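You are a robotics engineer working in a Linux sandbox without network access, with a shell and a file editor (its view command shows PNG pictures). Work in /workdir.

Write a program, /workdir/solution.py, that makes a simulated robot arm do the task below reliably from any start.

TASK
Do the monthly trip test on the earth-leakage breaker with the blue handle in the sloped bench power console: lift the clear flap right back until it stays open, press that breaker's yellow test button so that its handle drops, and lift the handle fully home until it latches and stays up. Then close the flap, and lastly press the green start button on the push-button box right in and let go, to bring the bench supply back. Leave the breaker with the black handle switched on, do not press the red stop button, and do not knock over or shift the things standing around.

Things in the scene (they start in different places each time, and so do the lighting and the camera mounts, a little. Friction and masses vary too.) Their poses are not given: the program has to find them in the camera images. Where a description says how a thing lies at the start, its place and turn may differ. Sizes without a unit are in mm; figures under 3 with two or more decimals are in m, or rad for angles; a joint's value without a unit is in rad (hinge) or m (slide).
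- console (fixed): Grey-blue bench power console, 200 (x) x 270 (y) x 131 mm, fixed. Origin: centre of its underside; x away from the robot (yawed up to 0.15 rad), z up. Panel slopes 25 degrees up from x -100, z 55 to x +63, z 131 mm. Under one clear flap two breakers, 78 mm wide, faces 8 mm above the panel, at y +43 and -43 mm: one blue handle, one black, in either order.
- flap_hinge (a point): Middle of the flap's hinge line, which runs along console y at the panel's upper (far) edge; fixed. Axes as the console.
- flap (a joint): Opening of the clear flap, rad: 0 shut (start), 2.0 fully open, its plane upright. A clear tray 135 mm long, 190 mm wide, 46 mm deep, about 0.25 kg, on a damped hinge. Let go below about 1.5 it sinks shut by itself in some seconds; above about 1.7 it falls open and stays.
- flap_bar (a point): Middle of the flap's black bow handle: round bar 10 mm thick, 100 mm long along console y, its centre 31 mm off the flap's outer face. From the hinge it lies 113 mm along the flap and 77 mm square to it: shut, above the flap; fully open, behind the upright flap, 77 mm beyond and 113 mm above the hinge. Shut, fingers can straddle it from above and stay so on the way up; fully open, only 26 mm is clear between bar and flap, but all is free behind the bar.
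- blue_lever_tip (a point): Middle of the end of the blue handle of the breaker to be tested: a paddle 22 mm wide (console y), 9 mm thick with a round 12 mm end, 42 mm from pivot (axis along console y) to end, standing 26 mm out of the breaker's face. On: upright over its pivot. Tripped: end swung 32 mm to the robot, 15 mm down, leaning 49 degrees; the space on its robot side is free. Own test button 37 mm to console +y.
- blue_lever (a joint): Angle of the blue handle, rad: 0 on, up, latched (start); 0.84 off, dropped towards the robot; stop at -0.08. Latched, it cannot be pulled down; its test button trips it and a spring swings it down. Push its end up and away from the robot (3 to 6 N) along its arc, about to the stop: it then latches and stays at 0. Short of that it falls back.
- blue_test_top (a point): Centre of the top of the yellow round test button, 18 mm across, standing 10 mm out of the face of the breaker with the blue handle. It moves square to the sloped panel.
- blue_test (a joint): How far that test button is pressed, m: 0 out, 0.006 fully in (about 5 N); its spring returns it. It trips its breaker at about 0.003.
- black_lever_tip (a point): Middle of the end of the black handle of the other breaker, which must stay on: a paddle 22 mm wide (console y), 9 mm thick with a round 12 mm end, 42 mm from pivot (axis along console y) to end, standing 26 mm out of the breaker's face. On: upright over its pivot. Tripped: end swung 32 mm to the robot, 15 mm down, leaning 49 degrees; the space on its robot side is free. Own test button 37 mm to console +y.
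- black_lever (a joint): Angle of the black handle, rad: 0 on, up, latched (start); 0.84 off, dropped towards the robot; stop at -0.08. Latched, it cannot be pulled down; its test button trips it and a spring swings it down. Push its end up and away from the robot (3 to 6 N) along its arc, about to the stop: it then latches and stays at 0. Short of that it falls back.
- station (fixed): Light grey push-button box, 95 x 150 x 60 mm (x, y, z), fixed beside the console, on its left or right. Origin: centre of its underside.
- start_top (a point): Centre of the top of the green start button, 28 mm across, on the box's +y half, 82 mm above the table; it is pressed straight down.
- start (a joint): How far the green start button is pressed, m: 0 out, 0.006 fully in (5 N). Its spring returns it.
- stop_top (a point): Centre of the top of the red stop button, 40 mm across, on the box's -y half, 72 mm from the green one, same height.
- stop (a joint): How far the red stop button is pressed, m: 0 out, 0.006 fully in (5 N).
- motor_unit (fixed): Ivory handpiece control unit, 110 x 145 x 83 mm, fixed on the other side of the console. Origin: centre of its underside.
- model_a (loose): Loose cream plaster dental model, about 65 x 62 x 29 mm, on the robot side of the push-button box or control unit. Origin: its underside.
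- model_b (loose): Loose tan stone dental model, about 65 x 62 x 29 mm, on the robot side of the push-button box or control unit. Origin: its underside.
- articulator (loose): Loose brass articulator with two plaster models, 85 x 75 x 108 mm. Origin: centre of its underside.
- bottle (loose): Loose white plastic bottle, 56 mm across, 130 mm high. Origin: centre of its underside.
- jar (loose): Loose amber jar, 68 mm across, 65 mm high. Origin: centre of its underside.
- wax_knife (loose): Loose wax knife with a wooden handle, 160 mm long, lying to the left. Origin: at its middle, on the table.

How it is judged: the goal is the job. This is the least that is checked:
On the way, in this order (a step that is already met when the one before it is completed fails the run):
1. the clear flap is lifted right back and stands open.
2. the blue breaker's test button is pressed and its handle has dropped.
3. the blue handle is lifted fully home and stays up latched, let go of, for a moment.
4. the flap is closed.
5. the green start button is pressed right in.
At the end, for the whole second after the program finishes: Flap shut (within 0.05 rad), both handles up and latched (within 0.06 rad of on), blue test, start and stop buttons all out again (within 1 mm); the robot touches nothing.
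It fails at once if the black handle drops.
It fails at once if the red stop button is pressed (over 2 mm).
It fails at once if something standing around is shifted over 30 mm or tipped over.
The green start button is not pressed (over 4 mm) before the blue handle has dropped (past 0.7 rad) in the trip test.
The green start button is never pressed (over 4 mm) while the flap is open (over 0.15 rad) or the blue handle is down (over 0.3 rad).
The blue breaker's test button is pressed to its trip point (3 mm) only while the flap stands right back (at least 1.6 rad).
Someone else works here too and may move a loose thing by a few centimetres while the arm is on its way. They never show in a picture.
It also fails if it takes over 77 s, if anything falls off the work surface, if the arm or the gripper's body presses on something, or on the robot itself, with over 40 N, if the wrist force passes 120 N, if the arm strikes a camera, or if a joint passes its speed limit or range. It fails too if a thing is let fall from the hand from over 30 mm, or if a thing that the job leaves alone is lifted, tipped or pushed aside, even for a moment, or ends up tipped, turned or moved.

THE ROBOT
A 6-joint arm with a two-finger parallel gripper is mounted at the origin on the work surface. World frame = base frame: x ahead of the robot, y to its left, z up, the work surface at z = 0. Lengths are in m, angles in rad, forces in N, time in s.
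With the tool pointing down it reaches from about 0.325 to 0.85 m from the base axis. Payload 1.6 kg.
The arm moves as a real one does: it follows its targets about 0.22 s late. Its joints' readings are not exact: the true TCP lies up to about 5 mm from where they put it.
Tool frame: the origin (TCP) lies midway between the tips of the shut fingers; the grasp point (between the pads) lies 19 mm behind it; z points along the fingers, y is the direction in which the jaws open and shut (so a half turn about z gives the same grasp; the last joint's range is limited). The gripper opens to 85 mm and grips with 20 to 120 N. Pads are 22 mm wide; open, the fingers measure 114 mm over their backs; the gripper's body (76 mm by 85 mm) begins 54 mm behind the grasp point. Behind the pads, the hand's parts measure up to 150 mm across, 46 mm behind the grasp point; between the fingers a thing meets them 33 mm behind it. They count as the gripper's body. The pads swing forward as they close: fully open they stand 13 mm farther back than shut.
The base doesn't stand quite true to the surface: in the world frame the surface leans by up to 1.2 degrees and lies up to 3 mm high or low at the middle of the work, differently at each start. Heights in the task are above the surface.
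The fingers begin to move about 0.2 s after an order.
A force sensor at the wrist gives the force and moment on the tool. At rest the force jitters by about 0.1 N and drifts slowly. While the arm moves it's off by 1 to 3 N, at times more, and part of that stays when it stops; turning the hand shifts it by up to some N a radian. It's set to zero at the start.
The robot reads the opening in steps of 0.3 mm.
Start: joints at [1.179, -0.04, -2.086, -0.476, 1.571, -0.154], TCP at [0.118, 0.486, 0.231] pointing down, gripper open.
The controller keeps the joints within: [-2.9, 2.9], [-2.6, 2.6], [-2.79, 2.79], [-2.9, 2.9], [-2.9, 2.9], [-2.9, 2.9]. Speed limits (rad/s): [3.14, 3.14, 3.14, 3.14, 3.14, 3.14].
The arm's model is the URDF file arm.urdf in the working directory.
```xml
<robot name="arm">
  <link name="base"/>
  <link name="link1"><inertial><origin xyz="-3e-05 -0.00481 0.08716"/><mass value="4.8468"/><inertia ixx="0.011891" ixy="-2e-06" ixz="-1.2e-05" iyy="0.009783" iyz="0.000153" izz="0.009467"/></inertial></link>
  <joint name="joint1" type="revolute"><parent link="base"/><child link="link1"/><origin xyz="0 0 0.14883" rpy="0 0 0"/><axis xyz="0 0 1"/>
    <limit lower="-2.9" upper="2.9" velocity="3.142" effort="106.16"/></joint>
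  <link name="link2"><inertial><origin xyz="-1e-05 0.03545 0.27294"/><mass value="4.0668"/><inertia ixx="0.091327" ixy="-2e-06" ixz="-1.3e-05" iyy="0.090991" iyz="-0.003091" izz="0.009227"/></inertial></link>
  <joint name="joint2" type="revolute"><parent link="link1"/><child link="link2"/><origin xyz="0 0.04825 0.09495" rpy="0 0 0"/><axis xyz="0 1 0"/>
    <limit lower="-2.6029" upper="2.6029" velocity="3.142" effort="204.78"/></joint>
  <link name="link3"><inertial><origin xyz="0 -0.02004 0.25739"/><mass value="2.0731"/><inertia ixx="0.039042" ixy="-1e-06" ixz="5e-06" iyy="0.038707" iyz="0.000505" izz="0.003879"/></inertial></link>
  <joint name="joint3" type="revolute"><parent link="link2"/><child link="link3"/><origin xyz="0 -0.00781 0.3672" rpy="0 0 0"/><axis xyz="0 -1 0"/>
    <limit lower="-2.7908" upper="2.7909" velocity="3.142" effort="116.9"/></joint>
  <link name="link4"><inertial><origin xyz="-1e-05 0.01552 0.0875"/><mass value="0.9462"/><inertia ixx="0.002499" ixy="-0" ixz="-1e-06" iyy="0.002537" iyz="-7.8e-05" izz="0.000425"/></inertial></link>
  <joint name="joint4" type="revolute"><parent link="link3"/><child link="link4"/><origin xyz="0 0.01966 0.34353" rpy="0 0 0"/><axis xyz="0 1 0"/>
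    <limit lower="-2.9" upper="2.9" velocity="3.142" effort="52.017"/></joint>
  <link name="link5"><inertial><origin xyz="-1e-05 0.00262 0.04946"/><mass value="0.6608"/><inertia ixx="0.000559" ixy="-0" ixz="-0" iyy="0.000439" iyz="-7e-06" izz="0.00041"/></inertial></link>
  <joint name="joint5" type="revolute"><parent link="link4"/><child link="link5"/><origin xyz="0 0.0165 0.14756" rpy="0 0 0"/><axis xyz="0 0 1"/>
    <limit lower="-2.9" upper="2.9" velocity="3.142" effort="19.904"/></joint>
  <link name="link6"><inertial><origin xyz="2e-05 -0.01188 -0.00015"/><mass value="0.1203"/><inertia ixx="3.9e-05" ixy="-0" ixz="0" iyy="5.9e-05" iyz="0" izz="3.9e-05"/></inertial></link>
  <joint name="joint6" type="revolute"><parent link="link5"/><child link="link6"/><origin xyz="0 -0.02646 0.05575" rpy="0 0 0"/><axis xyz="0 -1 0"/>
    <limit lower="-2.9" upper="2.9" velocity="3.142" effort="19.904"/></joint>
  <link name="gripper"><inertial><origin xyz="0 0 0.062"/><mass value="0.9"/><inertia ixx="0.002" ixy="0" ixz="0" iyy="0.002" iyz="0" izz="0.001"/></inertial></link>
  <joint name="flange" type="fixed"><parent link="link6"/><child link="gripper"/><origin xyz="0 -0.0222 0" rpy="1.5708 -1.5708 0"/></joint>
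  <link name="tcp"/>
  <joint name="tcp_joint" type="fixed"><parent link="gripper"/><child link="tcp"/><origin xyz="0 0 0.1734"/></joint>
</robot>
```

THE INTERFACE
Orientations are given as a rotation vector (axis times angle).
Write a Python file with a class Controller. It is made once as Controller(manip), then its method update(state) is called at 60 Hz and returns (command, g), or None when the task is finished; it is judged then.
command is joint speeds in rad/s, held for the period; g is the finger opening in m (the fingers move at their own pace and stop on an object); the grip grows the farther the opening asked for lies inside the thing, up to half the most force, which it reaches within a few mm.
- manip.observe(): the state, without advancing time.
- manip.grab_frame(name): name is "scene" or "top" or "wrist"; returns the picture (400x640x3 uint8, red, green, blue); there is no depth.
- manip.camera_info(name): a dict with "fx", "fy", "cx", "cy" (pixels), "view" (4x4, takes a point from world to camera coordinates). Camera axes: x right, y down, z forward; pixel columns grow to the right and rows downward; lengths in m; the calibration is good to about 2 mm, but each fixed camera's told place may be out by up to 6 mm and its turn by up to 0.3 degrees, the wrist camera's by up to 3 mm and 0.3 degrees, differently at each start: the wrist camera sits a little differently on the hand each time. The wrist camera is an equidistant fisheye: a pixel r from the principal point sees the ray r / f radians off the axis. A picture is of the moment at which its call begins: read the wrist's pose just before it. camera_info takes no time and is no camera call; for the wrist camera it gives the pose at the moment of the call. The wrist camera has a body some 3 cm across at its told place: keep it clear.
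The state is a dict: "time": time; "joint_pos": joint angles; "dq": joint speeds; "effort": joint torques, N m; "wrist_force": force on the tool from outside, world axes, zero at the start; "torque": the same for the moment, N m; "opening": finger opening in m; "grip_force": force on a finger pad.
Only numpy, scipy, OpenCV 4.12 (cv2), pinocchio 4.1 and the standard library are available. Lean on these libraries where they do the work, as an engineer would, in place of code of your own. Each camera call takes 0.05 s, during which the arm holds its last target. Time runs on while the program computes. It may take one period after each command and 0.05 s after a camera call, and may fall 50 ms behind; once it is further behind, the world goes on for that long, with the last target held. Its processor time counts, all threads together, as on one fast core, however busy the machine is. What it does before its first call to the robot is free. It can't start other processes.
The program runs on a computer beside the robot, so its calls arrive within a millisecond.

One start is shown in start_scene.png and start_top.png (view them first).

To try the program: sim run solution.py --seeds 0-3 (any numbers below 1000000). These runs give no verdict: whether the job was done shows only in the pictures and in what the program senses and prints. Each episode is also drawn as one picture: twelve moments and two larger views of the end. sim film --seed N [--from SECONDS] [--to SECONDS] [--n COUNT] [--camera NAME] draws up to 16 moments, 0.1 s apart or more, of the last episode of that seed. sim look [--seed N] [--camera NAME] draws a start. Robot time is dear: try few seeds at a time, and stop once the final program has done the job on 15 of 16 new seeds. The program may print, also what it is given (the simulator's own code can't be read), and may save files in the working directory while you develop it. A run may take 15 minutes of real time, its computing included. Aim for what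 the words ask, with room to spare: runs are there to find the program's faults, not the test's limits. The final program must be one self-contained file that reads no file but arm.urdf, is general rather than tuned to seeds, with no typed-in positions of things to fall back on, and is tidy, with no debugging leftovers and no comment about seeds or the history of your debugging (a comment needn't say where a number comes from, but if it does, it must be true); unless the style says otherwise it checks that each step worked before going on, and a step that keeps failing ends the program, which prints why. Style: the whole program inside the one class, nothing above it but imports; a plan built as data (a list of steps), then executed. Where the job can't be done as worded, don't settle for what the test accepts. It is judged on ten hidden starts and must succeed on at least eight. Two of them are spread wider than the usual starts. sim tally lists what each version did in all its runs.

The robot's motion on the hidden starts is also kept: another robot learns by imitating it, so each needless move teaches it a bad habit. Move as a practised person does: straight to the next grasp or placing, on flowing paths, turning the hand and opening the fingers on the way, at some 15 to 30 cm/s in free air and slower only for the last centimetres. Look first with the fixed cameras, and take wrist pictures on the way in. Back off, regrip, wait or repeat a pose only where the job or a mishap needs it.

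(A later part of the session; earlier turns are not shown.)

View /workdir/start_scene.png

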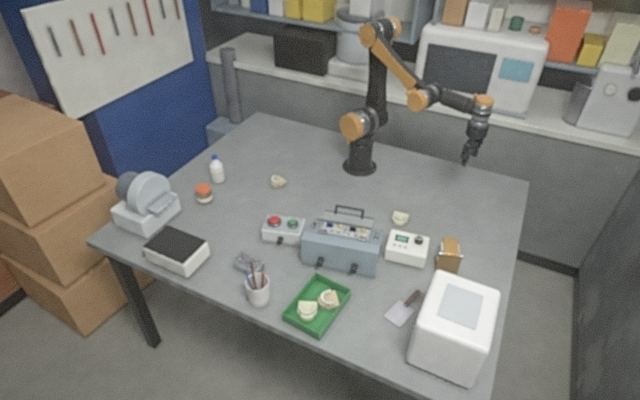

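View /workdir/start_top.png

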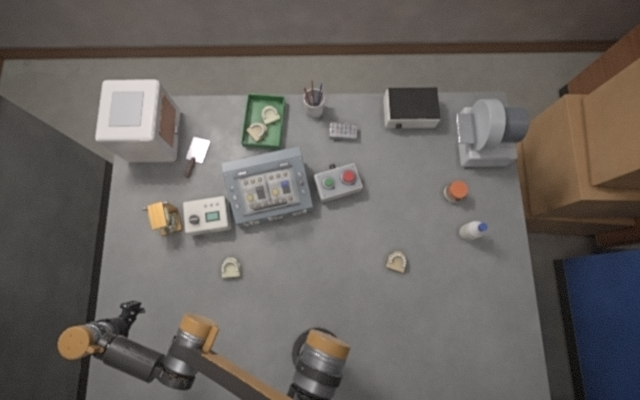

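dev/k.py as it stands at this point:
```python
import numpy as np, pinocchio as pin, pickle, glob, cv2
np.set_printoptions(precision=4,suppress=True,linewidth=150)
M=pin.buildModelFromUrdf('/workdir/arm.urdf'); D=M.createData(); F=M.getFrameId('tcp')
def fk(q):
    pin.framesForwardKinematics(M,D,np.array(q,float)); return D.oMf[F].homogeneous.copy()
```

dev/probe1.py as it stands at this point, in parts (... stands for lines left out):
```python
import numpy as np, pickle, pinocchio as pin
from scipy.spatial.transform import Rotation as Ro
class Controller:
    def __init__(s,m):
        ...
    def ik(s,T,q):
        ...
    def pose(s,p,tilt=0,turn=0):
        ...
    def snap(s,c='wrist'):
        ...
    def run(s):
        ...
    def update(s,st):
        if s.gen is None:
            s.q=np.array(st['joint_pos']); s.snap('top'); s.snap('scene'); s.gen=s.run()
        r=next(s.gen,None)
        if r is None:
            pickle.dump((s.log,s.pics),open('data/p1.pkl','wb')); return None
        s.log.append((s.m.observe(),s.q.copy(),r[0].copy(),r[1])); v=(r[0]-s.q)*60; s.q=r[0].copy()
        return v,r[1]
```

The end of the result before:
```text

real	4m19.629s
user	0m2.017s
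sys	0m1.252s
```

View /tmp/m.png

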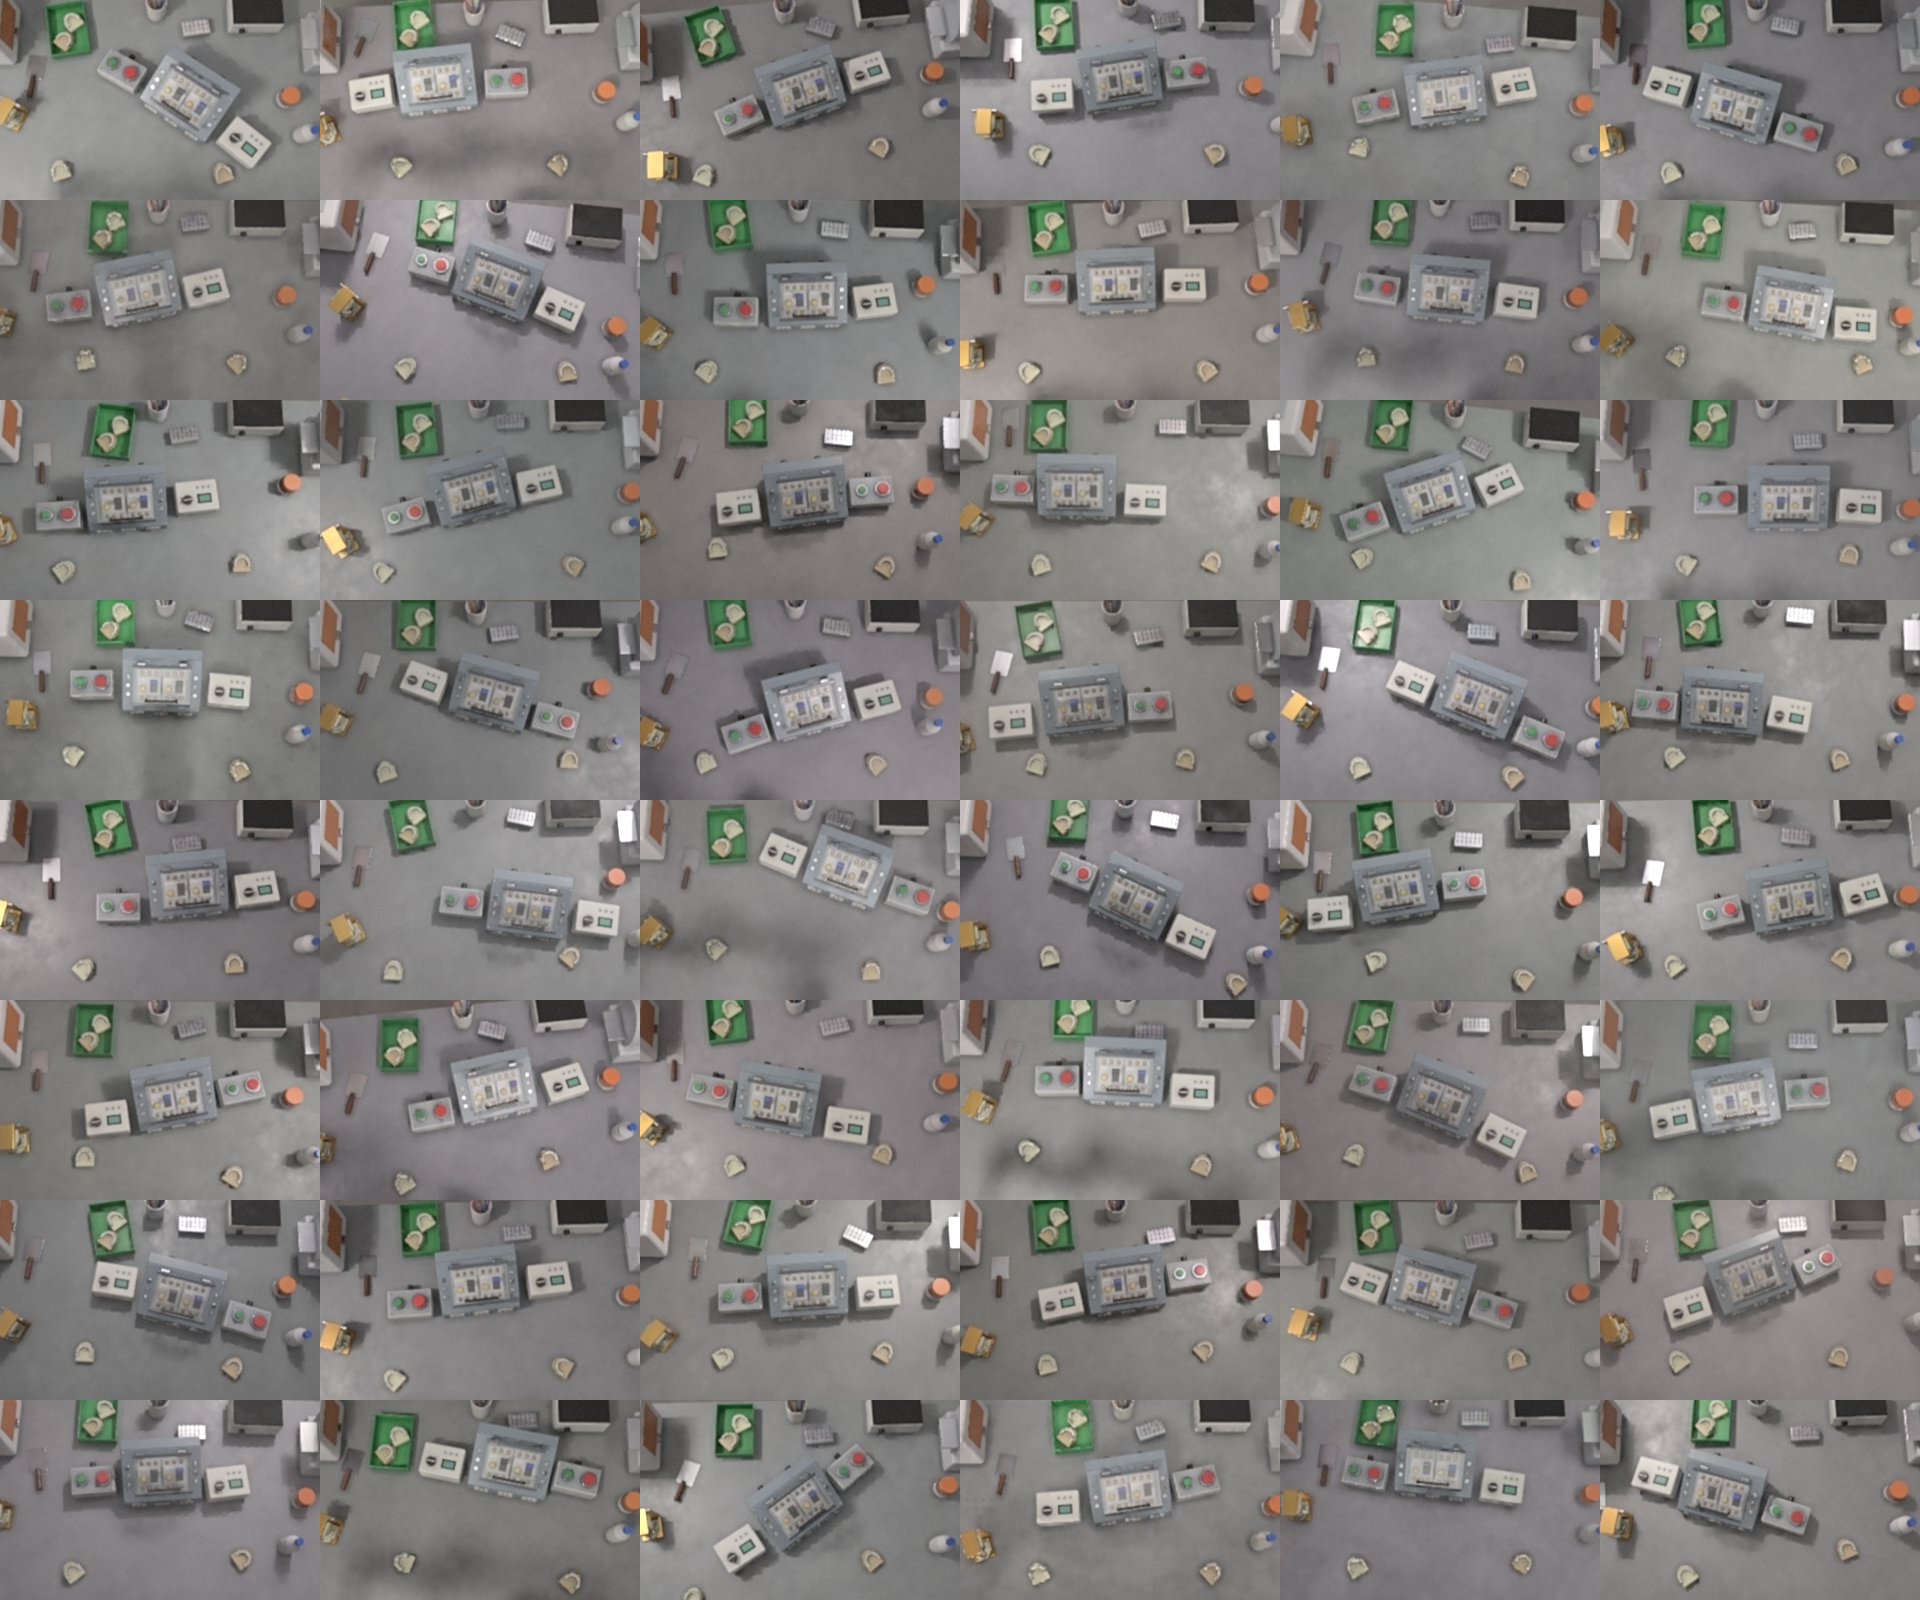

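```bash
cd /workdir; cat > solution.py <<'E'
import cv2
import numpy as np
import pinocchio as pin
from scipy.interpolate import BSpline
from scipy.optimize import least_squares
from scipy.spatial.transform import Rotation


class Controller:
    """Trip test of the breaker with the blue handle, then restart of the bench supply.

    The top camera finds the console and the push-button box. Wrist pictures taken on the move
    refine both and check each step's result; presses and pushes end on force.

    A hand pose is (x, y, z, pitch, turn, roll) in the console's frame. With all three angles zero
    the fingers point down, the jaws open along x and the wrist camera is on the -y side.
    Panel coordinates (u, v, n) run up the slope, along y and out of the panel, from its middle.
    """

    # Console layout (m, rad).
    SLOPE = np.radians(25)
    PANEL_MIDDLE = np.array([-0.0185, 0.0, 0.093])
    PANEL_AXES = Rotation.from_euler("y", -SLOPE).as_matrix()
    BREAKERS_V = (0.043, -0.043)
    SCREWS = np.array([(u, v + dv, 0.0045) for v in BREAKERS_V
                       for u in (0.0428, -0.0428) for dv in (-0.024, 0.0, 0.024)])
    TEST_TOP = np.array([-0.0085, 0.0215, 0.018])       # v from the breaker's middle
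    HANDLE_PIVOT = np.array([0.015, -0.0155, -0.008])   # v from the breaker's middle
    HANDLE_LENGTH, HANDLE_RADIUS = 0.042, 0.006
    HANDLE_DOWN, HANDLE_STOP = 0.85, -0.08
    HINGE = np.array([0.0745, 0.0, 0.001])
    BAR_ALONG, BAR_SQUARE = 0.113, 0.077
    FLAP_SHUT, FLAP_OPEN = 0.0, 2.0
    BUTTON_HEIGHT, BUTTON_SPACING, BUTTON_TRAVEL = 0.082, 0.072, 0.006

    # Hand.
    HAND_DOWN = np.array([[0.0, -1.0, 0.0], [-1.0, 0.0, 0.0], [0.0, 0.0, -1.0]])
    TIP_HALF_THICKNESS = 0.007
    BAR_DEPTH = 0.012           # the bar is held this far behind the fingertips
    STRADDLE, GRIP, SHUT = 0.032, 0.008, 0.0
    CLEAR_HEIGHT = 0.30         # fingertips above everything the flap sweeps

    # Motion.
    PERIOD = 1 / 60
    LEAD = 0.13                 # s of velocity feed-forward against the arm's lag
    FREE_SPEED, SWING_SPEED, LANDING_SPEED, TOUCH_SPEED = 0.28, 0.16, 0.06, 0.018
    ACCELERATION = 0.7
    JOINT_SPEED = 2.4
    BOTTOM_FORCE, HOME_FORCE, JAM_FORCE = 9.0, 12.0, 35.0
    TRIES = 3

    class Mishap(Exception):
        """A check failed. `back` is how many steps earlier the plan must be taken up again."""

        def __init__(self, reason, back=0):
            super().__init__(reason)
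            self.back = back

    def __init__(self, manip):
        cv2.setNumThreads(1)
        self.manip = manip
        self.model = pin.buildModelFromUrdf("arm.urdf")
        self.data = self.model.createData()
        self.tcp = self.model.getFrameId("tcp")
        self.plan = [
            ("find the console and the push-button box", self._survey),
            ("lift the flap right back", self._open_flap),
            ("press the blue breaker's test button", self._press_test),
            ("lift the blue handle home", self._lift_handle),
            ("close the flap", self._close_flap),
            ("press the green start button", self._press_start),
        ]
        self.run = self._execute()
        self.retrying = False
        self.state = None
        self.console = None         # best estimate of the console's pose: x, y, z, roll, pitch, yaw
        self.frame_lags = None      # that estimate eased in two stages; the hand moves in the last
        self.sightings = []         # (screw, camera position, ray) from the wrist pictures
        self.blue_v = None
        self.buttons = None         # green and red button tops, console frame
        self.pose = None
        self.opening = None
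        self.held_at = {}           # flap angle -> where the hand held the bar there
        self.touch_correction = np.zeros(3)
        self.force = np.zeros(3)
        self.q_ref = self.q_sent = None
        self.dq_ref = np.zeros(6)

    # ------------------------------------------------------------------ execution

    def update(self, state):
        self.state = state
        if self.q_ref is None:
            self.q_ref = np.array(state["joint_pos"], float)
            self.q_sent = self.q_ref.copy()
            self.opening = float(state["opening"])
        self.force += 0.4 * (np.asarray(state["wrist_force"]) - self.force)
        try:
            next(self.run)
        except StopIteration:
            return None
        return self._joint_speeds(), self.opening

    def _execute(self):
        """Runs the plan, one control period per yield."""
        failures = [0] * len(self.plan)
        index = 0
        while index < len(self.plan):
            name, action = self.plan[index]
            try:
                yield from action()
            except self.Mishap as mishap:
                index -= mishap.back
                failures[index] += 1
                print(f"{self.state['time']:.1f} s, failed to {self.plan[index][0]}: {mishap}")
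                if failures[index] >= self.TRIES:
                    print(f"giving up after {self.TRIES} tries")
                    yield from self._wait(0.3)
                    return
                self.retrying = True
                yield from self._wait(0.2)
            else:
                print(f"{self.state['time']:.1f} s, done: {name}")
                self.retrying = False
                index += 1

    # ------------------------------------------------------------------ steps

    def _survey(self):
        shot = self._shoot("top")
        console = self._find_console(shot)
        self.console = console
        self.buttons = self._find_buttons(shot)
        self.frame_lags = [console.copy(), console.copy()]
        hand = self._transform(console).actInv(self._tcp_pose(self.q_ref))
        pitch, turn, roll = self._hand_angles(hand.rotation)
        self.pose = np.r_[hand.translation, pitch, turn, roll]
        yield

    def _open_flap(self):
        if self.retrying and (yield from self._see_flap_settle()) == self.FLAP_OPEN:
            return
        grasp = self._bar_grasp(self.FLAP_SHUT)
        way = [self._shift(grasp, z=0.11), self._shift(grasp, z=0.05), self._shift(grasp, z=0.025), grasp]
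        if not self.retrying:
            way.insert(0, self._shift(grasp, y=0.16, z=0.12))
        self.opening = self.STRADDLE
        looks, found = [0.15, 0.10, 0.06], False
        for _ in self._travel(self._curve(way), self.FREE_SPEED, (0.025, self.LANDING_SPEED)):
            if looks and self._distance_to(grasp) < looks[0]:
                looks.pop(0)
                found |= self._sight_panel(self._shoot("wrist"))
                if not looks and not found:
                    raise self.Mishap("the wrist camera does not find the breakers")
            yield
        yield from self._swing_flap(self.FLAP_SHUT, self.FLAP_OPEN)

    def _press_test(self):
        top = self._panel(self.TEST_TOP + (0, self.blue_v, 0))
        normal = self.PANEL_AXES[:, 2]
        way = [self._square_to_panel(top + height * normal) for height in (0.03, 0.015, 0.0, -0.013)]
        if self.pose[0] > self._panel(self.HINGE)[0] - 0.03:
            way = [self._shift(self.pose, z=0.025), *self._over_flap(),
                   self._square_to_panel(top + 0.09 * normal)] + way
        flap_checked = self.retrying

        def on_the_way():
            nonlocal flap_checked
            if self._hand()[0] < self._bar(self.FLAP_OPEN)[0] - 0.015:
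                self.opening = self.SHUT
            if not flap_checked and self._hand()[0] < self._panel(self.HINGE)[0]:
                flap_checked = True
                if not self._flap_stands_at(self._shoot("wrist"), self.FLAP_OPEN):
                    raise self.Mishap("the flap is not standing open", back=1)

        bottom = yield from self._press(way, -normal, on_the_way)
        self.touch_correction = normal * ((bottom - top) @ normal + self.BUTTON_TRAVEL)

    def _lift_handle(self):
        slope, normal = self.PANEL_AXES[:, 0], self.PANEL_AXES[:, 2]
        arc = np.array([self._handle_push(angle) for angle in np.linspace(self.HANDLE_DOWN, self.HANDLE_STOP, 25)])
        entry = self._shift(arc[0], *(-0.012 * slope))
        over_entry = self._shift(entry, *(0.032 * normal))
        rise = max((over_entry - self.pose)[:3] @ normal, 0.0)
        way = self._curve([self._shift(self.pose, *(rise * normal)), over_entry,
                           self._shift(entry, *(0.012 * normal)), entry, arc[0]])
        path = np.vstack([way, arc[1:], self._shift(arc[-1], *(0.007 * slope))])
        push_length = self._lengths(path)[-1] - self._lengths(way)[-1]
        checked, rest = self.retrying, None
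        for left in self._travel(path, 0.15, (push_length + 0.015, 0.05), (0.016, self.TOUCH_SPEED)):
            if not checked and left < push_length + 0.04:
                checked = True
                if self._handle_is_up(self._shoot("wrist")):
                    raise self.Mishap("the blue handle has not dropped", back=1)
            if left > push_length + 0.005:
                rest = self._felt()
            else:
                load = self._felt() - rest
                if -load @ slope > self.HOME_FORCE and left < 0.02:
                    return
                if np.linalg.norm(load) > self.JAM_FORCE:
                    yield from self._go([self._shift(self.pose, *(0.03 * normal - 0.01 * slope))])
                    raise self.Mishap("the handle jams")
            yield

    def _close_flap(self):
        if self.retrying and (yield from self._see_flap_settle()) == self.FLAP_SHUT:
            return
        grasp = self._bar_grasp(self.FLAP_OPEN)
        way = [self._shift(grasp, z=0.03), self._shift(grasp, z=0.015), grasp]
        start, handle_checked = self.pose.copy(), self.retrying
        if self.retrying:
            way.insert(0, self._shift(grasp, z=0.07))
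        else:
            slope, normal = self.PANEL_AXES[:, 0], self.PANEL_AXES[:, 2]
            way = [self._shift(start, *(0.008 * normal - 0.012 * slope)),
                   self._shift(start, *(0.08 * normal - 0.015 * slope)), *self._over_flap()[::-1]] + way
        for _ in self._travel(self._curve(way), self.FREE_SPEED, (0.025, self.LANDING_SPEED)):
            if not handle_checked and self._distance_to(start) > 0.06:
                handle_checked = True
                if not self._handle_is_up(self._shoot("wrist")):
                    raise self.Mishap("the blue handle has fallen back", back=1)
                self.opening = self.STRADDLE
            yield
        yield from self._swing_flap(self.FLAP_OPEN, self.FLAP_SHUT)

    def _press_start(self):
        top = np.r_[self.buttons[0], 0, 0, 0]
        way = [self._shift(top, z=height) for height in (0.10, 0.04, 0.02, 0.0, -0.014)]
        start = self.pose.copy()
        if not self.retrying:
            way = [self._shift(start, z=0.025), self._shift(start, z=0.06)] + way
            way[2][2] = way[1][2] - 0.01
        flap_checked, sighted, aim = self.retrying, False, np.zeros(3)

        def on_the_way():
            nonlocal flap_checked, sighted
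            if not flap_checked and self._hand()[2] > start[2] + 0.03:
                flap_checked = True
                if not self._flap_stands_at(self._shoot("wrist"), self.FLAP_SHUT):
                    raise self.Mishap("the flap is not shut", back=1)
                self.opening = self.SHUT
            if not sighted and np.linalg.norm(self._hand()[:2] - top[:2]) < 0.045:
                sighted = True
                self._sight_buttons(self._shoot("wrist"))

        yield from self._press(way, np.array([0.0, 0.0, -1.0]), on_the_way)
        yield from self._go([self._shift(self.pose, z=0.05)])
        yield from self._wait(0.2)

    # ------------------------------------------------------------------ skills

    def _swing_flap(self, start, end):
        """Grips the straddled bar, leads it along its arc, yielding to side loads, and lets go."""
        rest, give = self._felt(), np.zeros(3)

        def comply():
            load = (self._felt() - rest) * (1, 0, 1)
            size = np.linalg.norm(load)
            return self.PERIOD * 0.0004 * load * max(1 - 6.0 / max(size, 1e-6), 0.0)

        self.opening = self.GRIP
        for _ in range(round(1.0 / self.PERIOD)):
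            self.pose[:3] += comply()
            yield
            if self.state["grip_force"] > 10:
                break
        self._check_grip()
        self.held_at[start] = self.pose.copy()
        short = 0.03 * np.sign(end - start) if end == self.FLAP_OPEN else 0.0
        angles = np.linspace(start, end - short, 60)
        arc = np.array([np.r_[self._bar(angle), 0, 0, 0] for angle in angles])
        first = self.pose - arc[0]
        last = self.held_at[end] - arc[-1] if end in self.held_at and not short else first
        for _ in self._travel(arc + np.linspace(first, last, len(arc)), self.SWING_SPEED, (0.012, 0.04)):
            give += comply()
            self.pose[:3] += give
            self._check_grip()
            if np.linalg.norm(self._felt() - rest) > self.JAM_FORCE:
                raise self.Mishap("the flap jams")
            yield
        self.held_at[end] = self._shift(self.pose, *(self._bar(end) - arc[-1, :3]))
        self.opening = self.STRADDLE
        for _ in range(round(1.0 / self.PERIOD)):
            yield
            if self.state["opening"] > 0.014:
                break

    def _check_grip(self):
        if not 0.0087 < self.state["opening"] < 0.014:
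            raise self.Mishap("the bar is not between the fingers")

    def _press(self, way, direction, on_the_way):
        """Follows `way` until a button bottoms out, and returns where the fingertips then are."""
        rest = self._felt()
        for left in self._travel(self._curve(way), self.FREE_SPEED, (0.021, self.TOUCH_SPEED)):
            on_the_way()
            if left > 0.019:
                rest = self._felt()
            elif (rest - self._felt()) @ direction > self.BOTTOM_FORCE:
                bottom = self._hand()
                yield from self._wait(0.1)
                return bottom
            yield
        yield from self._go([self._shift(self.pose, *(-0.07 * direction))])
        raise self.Mishap("the fingers did not feel the button bottom out")

    def _see_flap_settle(self):
        """After a mishap: lets go, rises clear and returns the end at which the flap comes to rest."""
        self.opening = self.STRADDLE
        yield from self._wait(0.4)
        lookout = np.array([0.0, 0.0, self.CLEAR_HEIGHT, 0.0, 0.0, 0.0])
        risen = np.r_[self.pose[:2], self.CLEAR_HEIGHT + 0.02, self.pose[3:]]
        yield from self._go([risen, risen, lookout])
        for _ in range(12):
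            yield from self._wait(0.5)
            shot = self._shoot("wrist")
            for angle in (self.FLAP_OPEN, self.FLAP_SHUT):
                if self._flap_stands_at(shot, angle):
                    yield from self._wait(0.5)
                    return angle
        raise self.Mishap("the flap is seen neither open nor shut")

    # ------------------------------------------------------------------ geometry

    def _panel(self, uvn):
        return self.PANEL_MIDDLE + np.asarray(uvn) @ self.PANEL_AXES.T

    def _bar(self, angle):
        cos, sin = np.cos(angle), np.sin(angle)
        return self._panel(self.HINGE + (self.BAR_SQUARE * sin - self.BAR_ALONG * cos, 0,
                                         self.BAR_SQUARE * cos + self.BAR_ALONG * sin))

    def _handle_end(self, angle, breaker_v):
        return self._panel(self.HANDLE_PIVOT + (-self.HANDLE_LENGTH * np.sin(angle), breaker_v,
                                                self.HANDLE_LENGTH * np.cos(angle)))

    def _bar_grasp(self, angle):
        return self.held_at.get(angle, np.r_[self._bar(angle) - (0, 0, self.BAR_DEPTH), 0, 0, 0]).copy()

    def _handle_push(self, angle):
        """The pose in which the back of the far finger bears on the blue handle's round end."""
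        behind = self.PANEL_AXES @ (-self.HANDLE_RADIUS - self.TIP_HALF_THICKNESS, 0, -0.0065)
        return self._square_to_panel(self._handle_end(angle, self.blue_v) + behind + self.touch_correction)

    def _over_flap(self):
        """Guide poses over the upright flap, from its bar to the panel's side."""
        grasp = self._bar_grasp(self.FLAP_OPEN)
        front = self._shift(grasp, x=-0.135, y=self.blue_v / 2, z=0.075)
        front[3] = -0.6 * self.SLOPE
        return [self._shift(grasp, z=0.07), front]

    def _square_to_panel(self, position):
        return np.r_[position, -self.SLOPE, 0, 0]

    @staticmethod
    def _shift(pose, x=0.0, y=0.0, z=0.0):
        return pose + (x, y, z, 0, 0, 0)

    @staticmethod
    def _transform(pose):
        return pin.SE3(pin.rpy.rpyToMatrix(*pose[3:]), np.array(pose[:3]))

    def _hand_angles(self, rotation):
        """Pitch, turn and roll of a hand; the turn is taken the way that joint 6 can unwind."""
        turn, pitch, roll = Rotation.from_matrix(rotation @ self.HAND_DOWN.T).as_euler("ZYX")
        return pitch, (turn + np.pi / 2) % (2 * np.pi) - np.pi / 2, roll

    # ------------------------------------------------------------------ motion

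    def _tcp_pose(self, q):
        pin.framesForwardKinematics(self.model, self.data, q)
        return self.data.oMf[self.tcp].copy()

    def _hand(self):
        """Where the fingertips are by the joint readings, console frame."""
        position = self._tcp_pose(np.asarray(self.state["joint_pos"], float)).translation
        return self._transform(self.frame_lags[1]).actInv(position)

    def _distance_to(self, pose):
        return np.linalg.norm(self._hand() - pose[:3])

    def _felt(self):
        """The wrist force along the console's axes."""
        return self._transform(self.frame_lags[1]).rotation.T @ self.force

    def _joint_speeds(self):
        """Joint speeds that take the arm to the present hand pose."""
        if self.pose is None:
            return np.zeros(6)
        self.frame_lags[0] += 0.15 * (self.console - self.frame_lags[0])
        self.frame_lags[1] += 0.15 * (self.frame_lags[0] - self.frame_lags[1])
        pitch, turn, roll = self.pose[3:]
        hand = pin.SE3(pin.rpy.rpyToMatrix(roll, pitch, turn) @ self.HAND_DOWN, self.pose[:3].copy())
        goal = self._transform(self.frame_lags[1]) * hand
        q = self.q_ref.copy()
        for _ in range(3):
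            error = pin.log6(self._tcp_pose(q).actInv(goal)).vector
            jacobian = pin.computeFrameJacobian(self.model, self.data, q, self.tcp)
            q += np.linalg.solve(jacobian.T @ jacobian + 1e-4 * np.eye(6), jacobian.T @ error)
        q = np.clip(q, self.model.lowerPositionLimit + 0.05, self.model.upperPositionLimit - 0.05)
        self.dq_ref += 0.5 * ((q - self.q_ref) / self.PERIOD - self.dq_ref)
        self.q_ref = q
        speeds = (q + self.LEAD * self.dq_ref - self.q_sent) / self.PERIOD
        speeds /= max(1.0, np.abs(speeds).max() / self.JOINT_SPEED)
        self.q_sent += speeds * self.PERIOD
        return speeds

    def _curve(self, guides):
        """A smooth path from the present pose to the last guide pose, rounding the others."""
        points = np.array([self.pose, *guides])
        degree = min(2, len(points) - 1)
        knots = np.r_[np.zeros(degree), np.linspace(0, 1, len(points) - degree + 1), np.ones(degree)]
        return BSpline(knots, points, degree)(np.linspace(0, 1, 40 * len(points)))

    @staticmethod
    def _lengths(path):
        """Distance along a path; turning counts as a little distance too."""
        steps = np.linalg.norm(np.diff(path, axis=0) * (1, 1, 1, 0.1, 0.05, 0.1), axis=1)
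        return np.r_[0, np.cumsum(steps + 1e-9)]

    def _travel(self, path, speed, *slow_zones):
        """Moves the hand pose along a path, yielding the distance left once a period.

        Each slow zone is (distance from the end, speed within it).
        """
        lengths = self._lengths(path)
        s = np.linspace(0, lengths[-1], max(int(lengths[-1] / 0.001), 8))
        ds = s[1]
        points = np.column_stack([np.interp(s, lengths, column) for column in path[:, :3].T])
        bend = np.linalg.norm(np.gradient(np.gradient(points, ds, axis=0), ds, axis=0), axis=1)
        bend = cv2.blur(bend[None], (7, 1))[0]
        limit = np.minimum(speed, np.sqrt(self.ACCELERATION / (bend + 1e-6)))
        for distance, zone_speed in slow_zones:
            limit = np.where(s[-1] - s < distance, np.minimum(limit, zone_speed), limit)
        limit[[0, -1]] = 0
        ramp = 2 * self.ACCELERATION * s
        rising = np.minimum.accumulate(limit ** 2 - ramp) + ramp
        falling = np.minimum.accumulate((limit ** 2 + ramp)[::-1])[::-1] - ramp
        v = np.sqrt(np.maximum(np.minimum(rising, falling), 0))
        times = np.r_[0, np.cumsum(2 * ds / (v[1:] + v[:-1]))]
        window = np.hanning(11)[1:-1]
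        ticks = np.arange(1 - len(window), times[-1] / self.PERIOD + len(window)) * self.PERIOD
        progress = np.convolve(np.interp(ticks, times, s), window / window.sum(), "valid")
        poses = np.column_stack([np.interp(progress, lengths, column) for column in path.T])
        for done, pose in zip(progress, poses):
            self.pose = pose.copy()
            yield s[-1] - done

    def _go(self, guides):
        for _ in self._travel(self._curve(guides), self.FREE_SPEED):
            yield

    def _wait(self, seconds):
        for _ in range(round(seconds / self.PERIOD)):
            yield

    # ------------------------------------------------------------------ cameras

    def _shoot(self, camera):
        shot = dict(self.manip.camera_info(camera), fisheye=camera == "wrist")
        shot["image"] = self.manip.grab_frame(camera).astype(np.float32)
        shot["view"] = np.asarray(shot["view"], float)
        shot["eye"] = np.linalg.inv(shot["view"])[:3, 3]
        return shot

    @staticmethod
    def _pixels(shot, points):
        """Projects world points."""
        local = points @ shot["view"][:3, :3].T + shot["view"][:3, 3]
        across = np.hypot(local[..., 0], local[..., 1]) + 1e-9
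        scale = np.arctan2(across, local[..., 2]) / across if shot["fisheye"] else 1 / local[..., 2]
        return local[..., :2] * scale[..., None] * (shot["fx"], shot["fy"]) + (shot["cx"], shot["cy"])

    def _sample(self, shot, points):
        """The picture's colours at a 2-D array of world points."""
        return cv2.remap(shot["image"], self._pixels(shot, points).astype(np.float32), None,
                         cv2.INTER_LINEAR, borderMode=cv2.BORDER_CONSTANT)

    def _world(self, points, console=None):
        frame = self._transform(self.console if console is None else console)
        return points @ frame.rotation.T + frame.translation

    @staticmethod
    def _grid(half_x, half_y, step):
        """Points of a plane centred on the origin; rows run along x and columns along y."""
        x, y = (np.arange(-round(half / step), round(half / step) + 1) * step for half in (half_x, half_y))
        return np.stack(np.broadcast_arrays(x[:, None], y[None, :], 0.0), axis=-1)

    @staticmethod
    def _tint(colours, name):
        """How strongly colours lean to a hue, whatever their brightness."""
        r, g, b = np.moveaxis(colours, -1, 0)
        lean = {"yellow": np.minimum(r, g) - b, "blue": b - np.maximum(r, g),
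                "green": g - np.maximum(r, b), "red": r - np.maximum(g, b)}[name]
        return lean / (colours.max(axis=-1) + 20)

    @staticmethod
    def _spots(field, sigma):
        """Response to round spots of about this size."""
        return cv2.GaussianBlur(field, (0, 0), sigma) - cv2.GaussianBlur(field, (0, 0), 2.2 * sigma)

    @staticmethod
    def _refine_peak(field, row, column):
        """A peak's place to a fraction of a cell."""
        place = np.array([row, column], float)
        if 0 < row < field.shape[0] - 1 and 0 < column < field.shape[1] - 1:
            for axis, (a, b, c) in enumerate((field[row - 1:row + 2, column], field[row, column - 1:column + 2])):
                place[axis] += np.clip(0.5 * (c - a) / max(2 * b - a - c, 1e-9), -0.5, 0.5)
        return place

    def _bench_spots(self, shot, tint, height, radius):
        """The strongest spots of a hue at a height over the bench, as (strength, world point)."""
        step = 0.003
        grid = self._grid(0.33, 0.55, step) + (0.58, 0.0, height)
        field = self._spots(self._tint(self._sample(shot, grid), tint), 0.55 * radius / step)
        rows, columns = np.nonzero(field == cv2.dilate(field, np.ones((7, 7), np.uint8)))
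        best = np.argsort(-field[rows, columns])[:30]
        return [(field[r, c], grid[0, 0] + np.r_[self._refine_peak(field, r, c) * step, 0])
                for r, c in zip(rows[best], columns[best])]

    def _find_console(self, shot):
        """The console's pose from the two yellow buttons, backed by the blue handle and the bar."""
        tests = np.array([self._panel(self.TEST_TOP + (0, v, 0)) for v in self.BREAKERS_V])
        handles = np.array([self._handle_end(0.0, v) for v in self.BREAKERS_V])
        bar = self._bar(self.FLAP_SHUT) + self._grid(0.012, 0.04, 0.004)
        spots = self._bench_spots(shot, "yellow", tests[0, 2], 0.009)
        best = (0.0, None, None)
        for strength_a, a in spots:
            for strength_b, b in spots:
                if abs(np.hypot(*(a - b)[:2]) - (tests[0, 1] - tests[1, 1])) > 0.008 or a[1] < b[1]:
                    continue
                console = np.array([0, 0, 0, 0, 0, np.arctan2(b[0] - a[0], a[1] - b[1])])
                console[:3] = (a + b) / 2 - self._world(tests.mean(axis=0), console)
                patches = handles[:, None] + self._grid(0.004, 0.004, 0.004).reshape(-1, 3)
                blue = self._tint(self._sample(shot, self._world(patches, console)), "blue").mean(axis=1)
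                grey = self._sample(shot, self._world(bar, console)).mean(axis=(1, 2))
                darkness = 1 - grey.min() / (grey.max() + 1)
                score = np.cbrt(max(min(strength_a, strength_b), 0) * np.ptp(blue) * darkness) * (blue.max() > 0.05)
                if score > best[0]:
                    best = (score, console, self.BREAKERS_V[blue.argmax()])
        if best[0] < 0.08:
            raise self.Mishap("the top camera does not find the console")
        self.blue_v = best[2]
        return best[1]

    def _find_buttons(self, shot):
        """The green and red button tops in the console's frame."""
        frame = self._transform(self.console)
        greens, reds = ([(strength, frame.actInv(point)) for strength, point in
                         self._bench_spots(shot, tint, self.BUTTON_HEIGHT, radius)]
                        for tint, radius in (("green", 0.014), ("red", 0.020)))
        best = (0.03, None)
        for strength_g, green in greens:
            for strength_r, red in reds:
                x, y, _ = green - red
                if (min(strength_g, strength_r) > best[0] and abs(np.hypot(x, y) - self.BUTTON_SPACING) < 0.01
                        and y > abs(x) and abs(green[0]) < 0.17 and 0.14 < abs(green[1]) < 0.4):
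                    best = (min(strength_g, strength_r), np.array([green, red]))
        if best[1] is None:
            raise self.Mishap("the top camera does not find the push-button box")
        return best[1]

    def _sight_panel(self, shot):
        """Refines the console's pose from the breakers' terminal screws; False if they are not seen."""
        step, reach = 0.001, 26
        grid = self._grid(0.085, 0.11, step) + (0, 0, self.SCREWS[0, 2])
        colours = self._sample(shot, self._world(self._panel(grid)))
        radius = np.linalg.norm(self._grid(0.008, 0.008, step), axis=-1)
        template = np.interp(radius, (0.003, 0.0045, 0.0055, 0.007), (0.45, 0, 0, 1)).astype(np.float32)
        match = np.pad(cv2.matchTemplate(colours[..., 2].copy(), template, cv2.TM_CCOEFF_NORMED), 8)
        votes = cv2.dilate(np.maximum(match, 0) ** 2, np.ones((3, 3), np.uint8))

        best = (0.0, None)
        for turn in np.radians(np.arange(-8, 8.1, 1)):
            turned = self.SCREWS @ pin.rpy.rpyToMatrix(0, 0, turn).T
            cells = np.round((turned - grid[0, 0])[:, :2] / step).astype(int)
            total = sum(votes[r - reach:r + reach + 1, c - reach:c + reach + 1] for r, c in cells)
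            if total.max() > best[0]:
                best = (total.max(), cells + np.unravel_index(total.argmax(), total.shape) - reach)
        if best[1] is None:
            return False

        seen = []
        for screw, (r, c) in zip(self.SCREWS, best[1]):
            window = match[r - 4:r + 5, c - 4:c + 5]
            if window.max() > 0.65:
                dr, dc = np.unravel_index(window.argmax(), window.shape)
                place = grid[0, 0] + np.r_[self._refine_peak(match, r - 4 + dr, c - 4 + dc) * step, 0]
                ray = self._world(self._panel(place)) - shot["eye"]
                seen.append((self._panel(screw), shot["eye"], ray / np.linalg.norm(ray)))
        if len(seen) < 8:
            return False

        self.sightings += seen
        screws, eyes, rays = (np.array(column) for column in zip(*self.sightings))

        def misfit(console):
            misses = np.cross(self._world(screws, console) - eyes, rays)
            return np.r_[misses.ravel() / 0.0004, console[2] / 0.006, console[3:5] / 0.015]

        self.console = least_squares(misfit, self.console, loss="soft_l1", x_scale="jac", max_nfev=12).x
        return True

    def _sight_buttons(self, shot):
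        """Shifts the frame of the hand's moves onto whichever box button the fingers leave in view."""
        pixels = self._pixels(shot, self._world(self.buttons))
        which = np.linalg.norm(pixels - (shot["cx"], 0.6 * shot["cy"]), axis=1).argmin()
        grid = self._grid(0.036, 0.036, 0.001)
        tint = self._tint(self._sample(shot, self._world(self.buttons[which] + grid)), ("green", "red")[which])
        mask = tint > max(0.5 * np.percentile(tint, 97), 0.08)
        if not 0.7 < mask.sum() / (np.pi * (14, 20)[which] ** 2) < 1.5:
            raise self.Mishap("the wrist camera does not find the box's buttons")
        self.console[:3] = self._world(grid[mask].mean(axis=0))

    def _handle_is_up(self, shot):
        """Whether the blue handle's end shows in its latched place rather than its dropped one."""
        patch = self._grid(0.003, 0.006, 0.0015)
        up, down = (self._tint(self._sample(shot, self._world(self._handle_end(angle, self.blue_v) + patch)),
                               "blue").mean() for angle in (0.0, self.HANDLE_DOWN))
        return up > down

    def _flap_stands_at(self, shot, angle):
        """Whether the bar shows as a dark line where it lies at this opening of the flap."""
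        along = np.outer(np.linspace(-0.04, 0.0, 15), (0, 1, 0))
        sight = self._bar(angle) - self._transform(self.console).actInv(shot["eye"])
        across = np.cross(sight, (0, 1, 0))
        offsets = np.outer(np.arange(-16, 17) * 0.001, across / np.linalg.norm(across))
        grey = self._sample(shot, self._world(self._bar(angle) + offsets[:, None] + along)).mean(axis=-1)
        profile = np.median(grey, axis=1)
        contrast = min(profile[i - 4:i + 5].mean() / (max(profile[i - 9], profile[i + 9]) + 1) for i in range(9, 24))
        return contrast < 0.65
E
cd dev; cat > t3.py <<'E'
from k import *
import os,sys,time; os.chdir('/workdir'); sys.path.insert(0,'.')
from solution import Controller
d=pickle.load(open(sorted(glob.glob('data/p0*'))[0],'rb')); info=d['top'][0]
class M:
    def camera_info(s,c): return s.i
    def grab_frame(s,c): return s.im
m=M(); m.i=info; out=[]
for s in range(48):
    m.im=cv2.imread(f'data/top/{s}.png')[...,::-1]; c=Controller(m); t=time.time(); sh=c._shoot('top')
    try:
        c.console=c._find_console(sh); b=c._find_buttons(sh)
    except Exception as e: print(s,repr(e)); continue
    print(s,c.console[[0,1,5]],c.blue_v,b[0,:2],(b[0]-b[1])[:2],round(time.time()-t,3))
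    g=c._grid(.1,.32,.002)[::-1,::-1]+(0,0,.1); im=c._sample(sh,c._world(g)).astype(np.uint8)[...,::-1].copy()
    for p in (*b,c._handle_end(0,c.blue_v)): cv2.circle(im,(int(160-p[1]/.002),int(50-p[0]/.002)),2,(255,255,255),-1)
    out.append(im)
while len(out)%6: out.append(out[0]*0)
cv2.imwrite('/tmp/m.png',np.vstack([np.hstack(out[i:i+6]) for i in range(0,len(out),6)]))
log,pics=pickle.load(open('data/p1.pkl','rb'))
m.i,m.im=pics[0][2:]; c=Controller(m); sh=c._shoot('top'); c0=c._find_console(sh); c.console=c0; c.buttons=c._find_buttons(sh); print(c0,c.buttons)
for p in pics[2:]:
    m.i,m.im=p[2:]; c.console=c0.copy(); c.sightings=[]; t=time.time(); sh=c._shoot('wrist'); ok=c._sight_panel(sh); print(ok,len(c.sightings),c.console,c._world(c._bar(0)),round(time.time()-t,3),c._flap_stands_at(sh,0),c._flap_stands_at(sh,2),c._handle_is_up(sh))
E
python t3.py
```

View /tmp/m.png

```text
0 [ 0.5393 -0.0972 -0.6493] -0.043 [-0.0549  0.2847] [-0.0052  0.0728] 0.187
1 [0.6061 0.1513 0.0752] -0.043 [-0.0292 -0.2075] [0.0045 0.0705] 0.101
2 [ 0.5735 -0.0049  0.2958] -0.043 [-0.0235  0.2725] [-0.0067  0.0717] 0.058
3 [ 0.6104 -0.0014  0.1253] -0.043 [-0.0184 -0.1991] [0.0031 0.0717] 0.053
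4 [ 0.5558 -0.018   0.0987] -0.043 [-0.0164  0.2838] [-0.0056  0.071 ] 0.056
5 [ 0.5159  0.0857 -0.3396] 0.043 [-0.0264 -0.1996] [0.0014 0.0715] 0.064
6 [0.5689 0.076  0.1587] 0.043 [-0.0032  0.2861] [0.006  0.0727] 0.056
7 [ 0.5971 -0.064  -0.4229] -0.043 [-0.0346  0.2774] [-0.0062  0.0727] 0.052
8 [ 0.5415 -0.0229 -0.0057] 0.043 [-0.0406  0.2864] [0.0038 0.0729] 0.055
9 [ 0.5963  0.012  -0.0047] 0.043 [-0.0113  0.2838] [0.0025 0.0711] 0.052
10 [ 0.5627 -0.0276 -0.1406] -0.043 [-0.0124  0.2842] [0.0045 0.0723] 0.055
11 [ 0.5106 -0.1031 -0.2193] 0.043 [-0.0394  0.264 ] [-0.0027  0.0704] 0.051
12 [0.5368 0.1178 0.0243] -0.043 [-0.0413  0.2776] [-0.0003  0.0735] 0.056
13 [0.5704 0.0294 0.2313] -0.043 [-0.0296  0.2812] [-0.0009  0.0716] 0.06
14 [ 0.5506 -0.0191  0.0947] 0.043 [-0.0185 -0.1922] [0.0051 0.0715] 0.057
15 [ 0.5799  0.1483 -0.065 ] 0.043 [-0.0059  0.2646] [0.0009 0.0711] 0.051
16 [0.5545 0.0354 0.2913] -0.043 [-0.0187  0.2841] [-0.0021  0.0711] 0.056
17 [ 0.5276 -0.0939 -0.0448] 0.043 [-0.0005  0.2858] [-0.0006  0.0726] 0.061
18 [ 0.5901 -0.0065 -0.0708] 0.043 [-0.0089  0.2829] [-0.0037  0.0703] 0.091
19 [ 0.5496 -0.0431 -0.323 ] 0.043 [-0.0294 -0.1973] [0.0005 0.0705] 0.062
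20 [ 0.5171 -0.0215  0.2224] 0.043 [-0.0501  0.2668] [-0.0044  0.0721] 0.058
21 [0.5312 0.1315 0.0711] 0.043 [-0.0419 -0.1947] [0.004  0.0715] 0.057
22 [ 0.5319 -0.1296 -0.4417] 0.043 [-0.0452 -0.2095] [0.0005 0.0725] 0.057
23 [ 0.5245  0.1311 -0.1358] -0.043 [-0.0282  0.2727] [-0.0001  0.0726] 0.059
24 [ 0.577  -0.0957  0.0563] -0.043 [-0.0492  0.2823] [0.006  0.0718] 0.057
25 [ 0.5006 -0.1615 -0.1695] -0.043 [-0.0134  0.2652] [-0.0011  0.0707] 0.055
26 [ 0.6335 -0.1708 -0.4109] 0.043 [-0.0089 -0.2018] [-0.0015  0.0704] 0.059
27 [ 0.5344 -0.051  -0.4995] -0.043 [-0.0095  0.2719] [-0.0037  0.0721] 0.055
28 [0.5799 0.1518 0.1328] -0.043 [-0.0252 -0.1981] [0.005  0.0708] 0.061
29 [ 0.5332 -0.0992  0.1412] -0.043 [-0.0109  0.2801] [-0.0049  0.0724] 0.061
30 [ 0.542  -0.0449  0.1436] 0.043 [-0.0158 -0.2035] [-0.0021  0.0725] 0.069
31 [ 0.5733 -0.0506  0.1901] -0.043 [-0.0396  0.2721] [0.0031 0.071 ] 0.068
32 [ 0.5313  0.0796 -0.2213] 0.043 [-0.0051  0.2781] [0.0012 0.0734] 0.062
33 [ 0.6273 -0.0154 -0.0912] -0.043 [-0.0364  0.2709] [-0.004   0.0731] 0.061
34 [ 0.537  -0.0065 -0.4373] 0.043 [-0.0472  0.2837] [-0.0063  0.0719] 0.059
35 [0.5421 0.0798 0.127 ] 0.043 [-0.0193 -0.2042] [0.0057 0.0736] 0.062
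36 [ 0.5446 -0.0734 -0.2979] -0.043 [-0.0257 -0.2068] [0.0038 0.0706] 0.058
37 [0.5946 0.006  0.0796] -0.043 [-0.0443  0.2821] [0.0035 0.0723] 0.057
38 [ 0.5745 -0.0262  0.0211] 0.043 [-0.0183  0.2749] [0.0013 0.0722] 0.068
39 [ 0.597  -0.0171  0.098 ] 0.043 [-0.0042 -0.1916] [-0.002   0.0696] 0.098
40 [ 0.5787  0.032  -0.3342] 0.043 [-0.0111 -0.1956] [0.004  0.0713] 0.108
41 [0.6231 0.0324 0.3282] 0.043 [-0.0536 -0.2   ] [-0.0067  0.0728] 0.087
42 [ 0.6281 -0.0075  0.027 ] -0.043 [-0.0093  0.2803] [-0.0004  0.0734] 0.094
43 [ 0.6553 -0.1157 -0.2589] -0.043 [-0.0002 -0.1997] [0.0022 0.0726] 0.092
44 [0.5145 0.0182 0.6143] -0.043 [-0.0108 -0.2016] [-0.004   0.0713] 0.076
45 [ 0.5677 -0.0301  0.0994] 0.043 [-0.0088 -0.2021] [-0.0055  0.0733] 0.098
46 [ 0.6521  0.0129 -0.1339] -0.043 [-0.0422  0.2833] [0.0075 0.0719] 0.114
47 [ 0.5634  0.1309 -0.3249] -0.043 [-0.0154 -0.1981] [0.0025 0.0728] 0.072
[0.6061 0.1513 0.     0.     0.     0.0752] [[-0.0292 -0.2075  0.082 ]
 [-0.0337 -0.278   0.082 ]]
False 0 [0.6061 0.1513 0.     0.     0.     0.0752] [0.52   0.1448 0.1474] 0.012 True True False
False 0 [0.6061 0.1513 0.     0.     0.     0.0752] [0.52   0.1448 0.1474] 0.009 True True False
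True 11 [ 0.6081  0.1414 -0.0053  0.0015  0.032   0.0808] [0.5268 0.1346 0.1448] 0.023 True False True
True 10 [ 0.6076  0.1401 -0.0045 -0.0114  0.0297  0.0768] [0.5257 0.1355 0.1454] 0.021 True False True
True 10 [ 0.6078  0.1402 -0.0047 -0.011   0.0273  0.0759] [0.5256 0.1356 0.145 ] 0.02 True True True
True 10 [ 0.6083  0.1413 -0.0051 -0.0023  0.0285  0.0791] [0.5264 0.1351 0.1447] 0.02 True True True
False 0 [0.6061 0.1513 0.     0.     0.     0.0752] [0.52   0.1448 0.1474] 0.011 True False True
False 0 [0.6061 0.1513 0.     0.     0.     0.0752] [0.52   0.1448 0.1474] 0.01 True False True
True 11 [ 0.6078  0.1409 -0.0053 -0.0063  0.0281  0.0802] [0.5258 0.1352 0.1445] 0.023 True False True
False 0 [0.6061 0.1513 0.     0.     0.     0.0752] [0.52   0.1448 0.1474] 0.01 True True True
```

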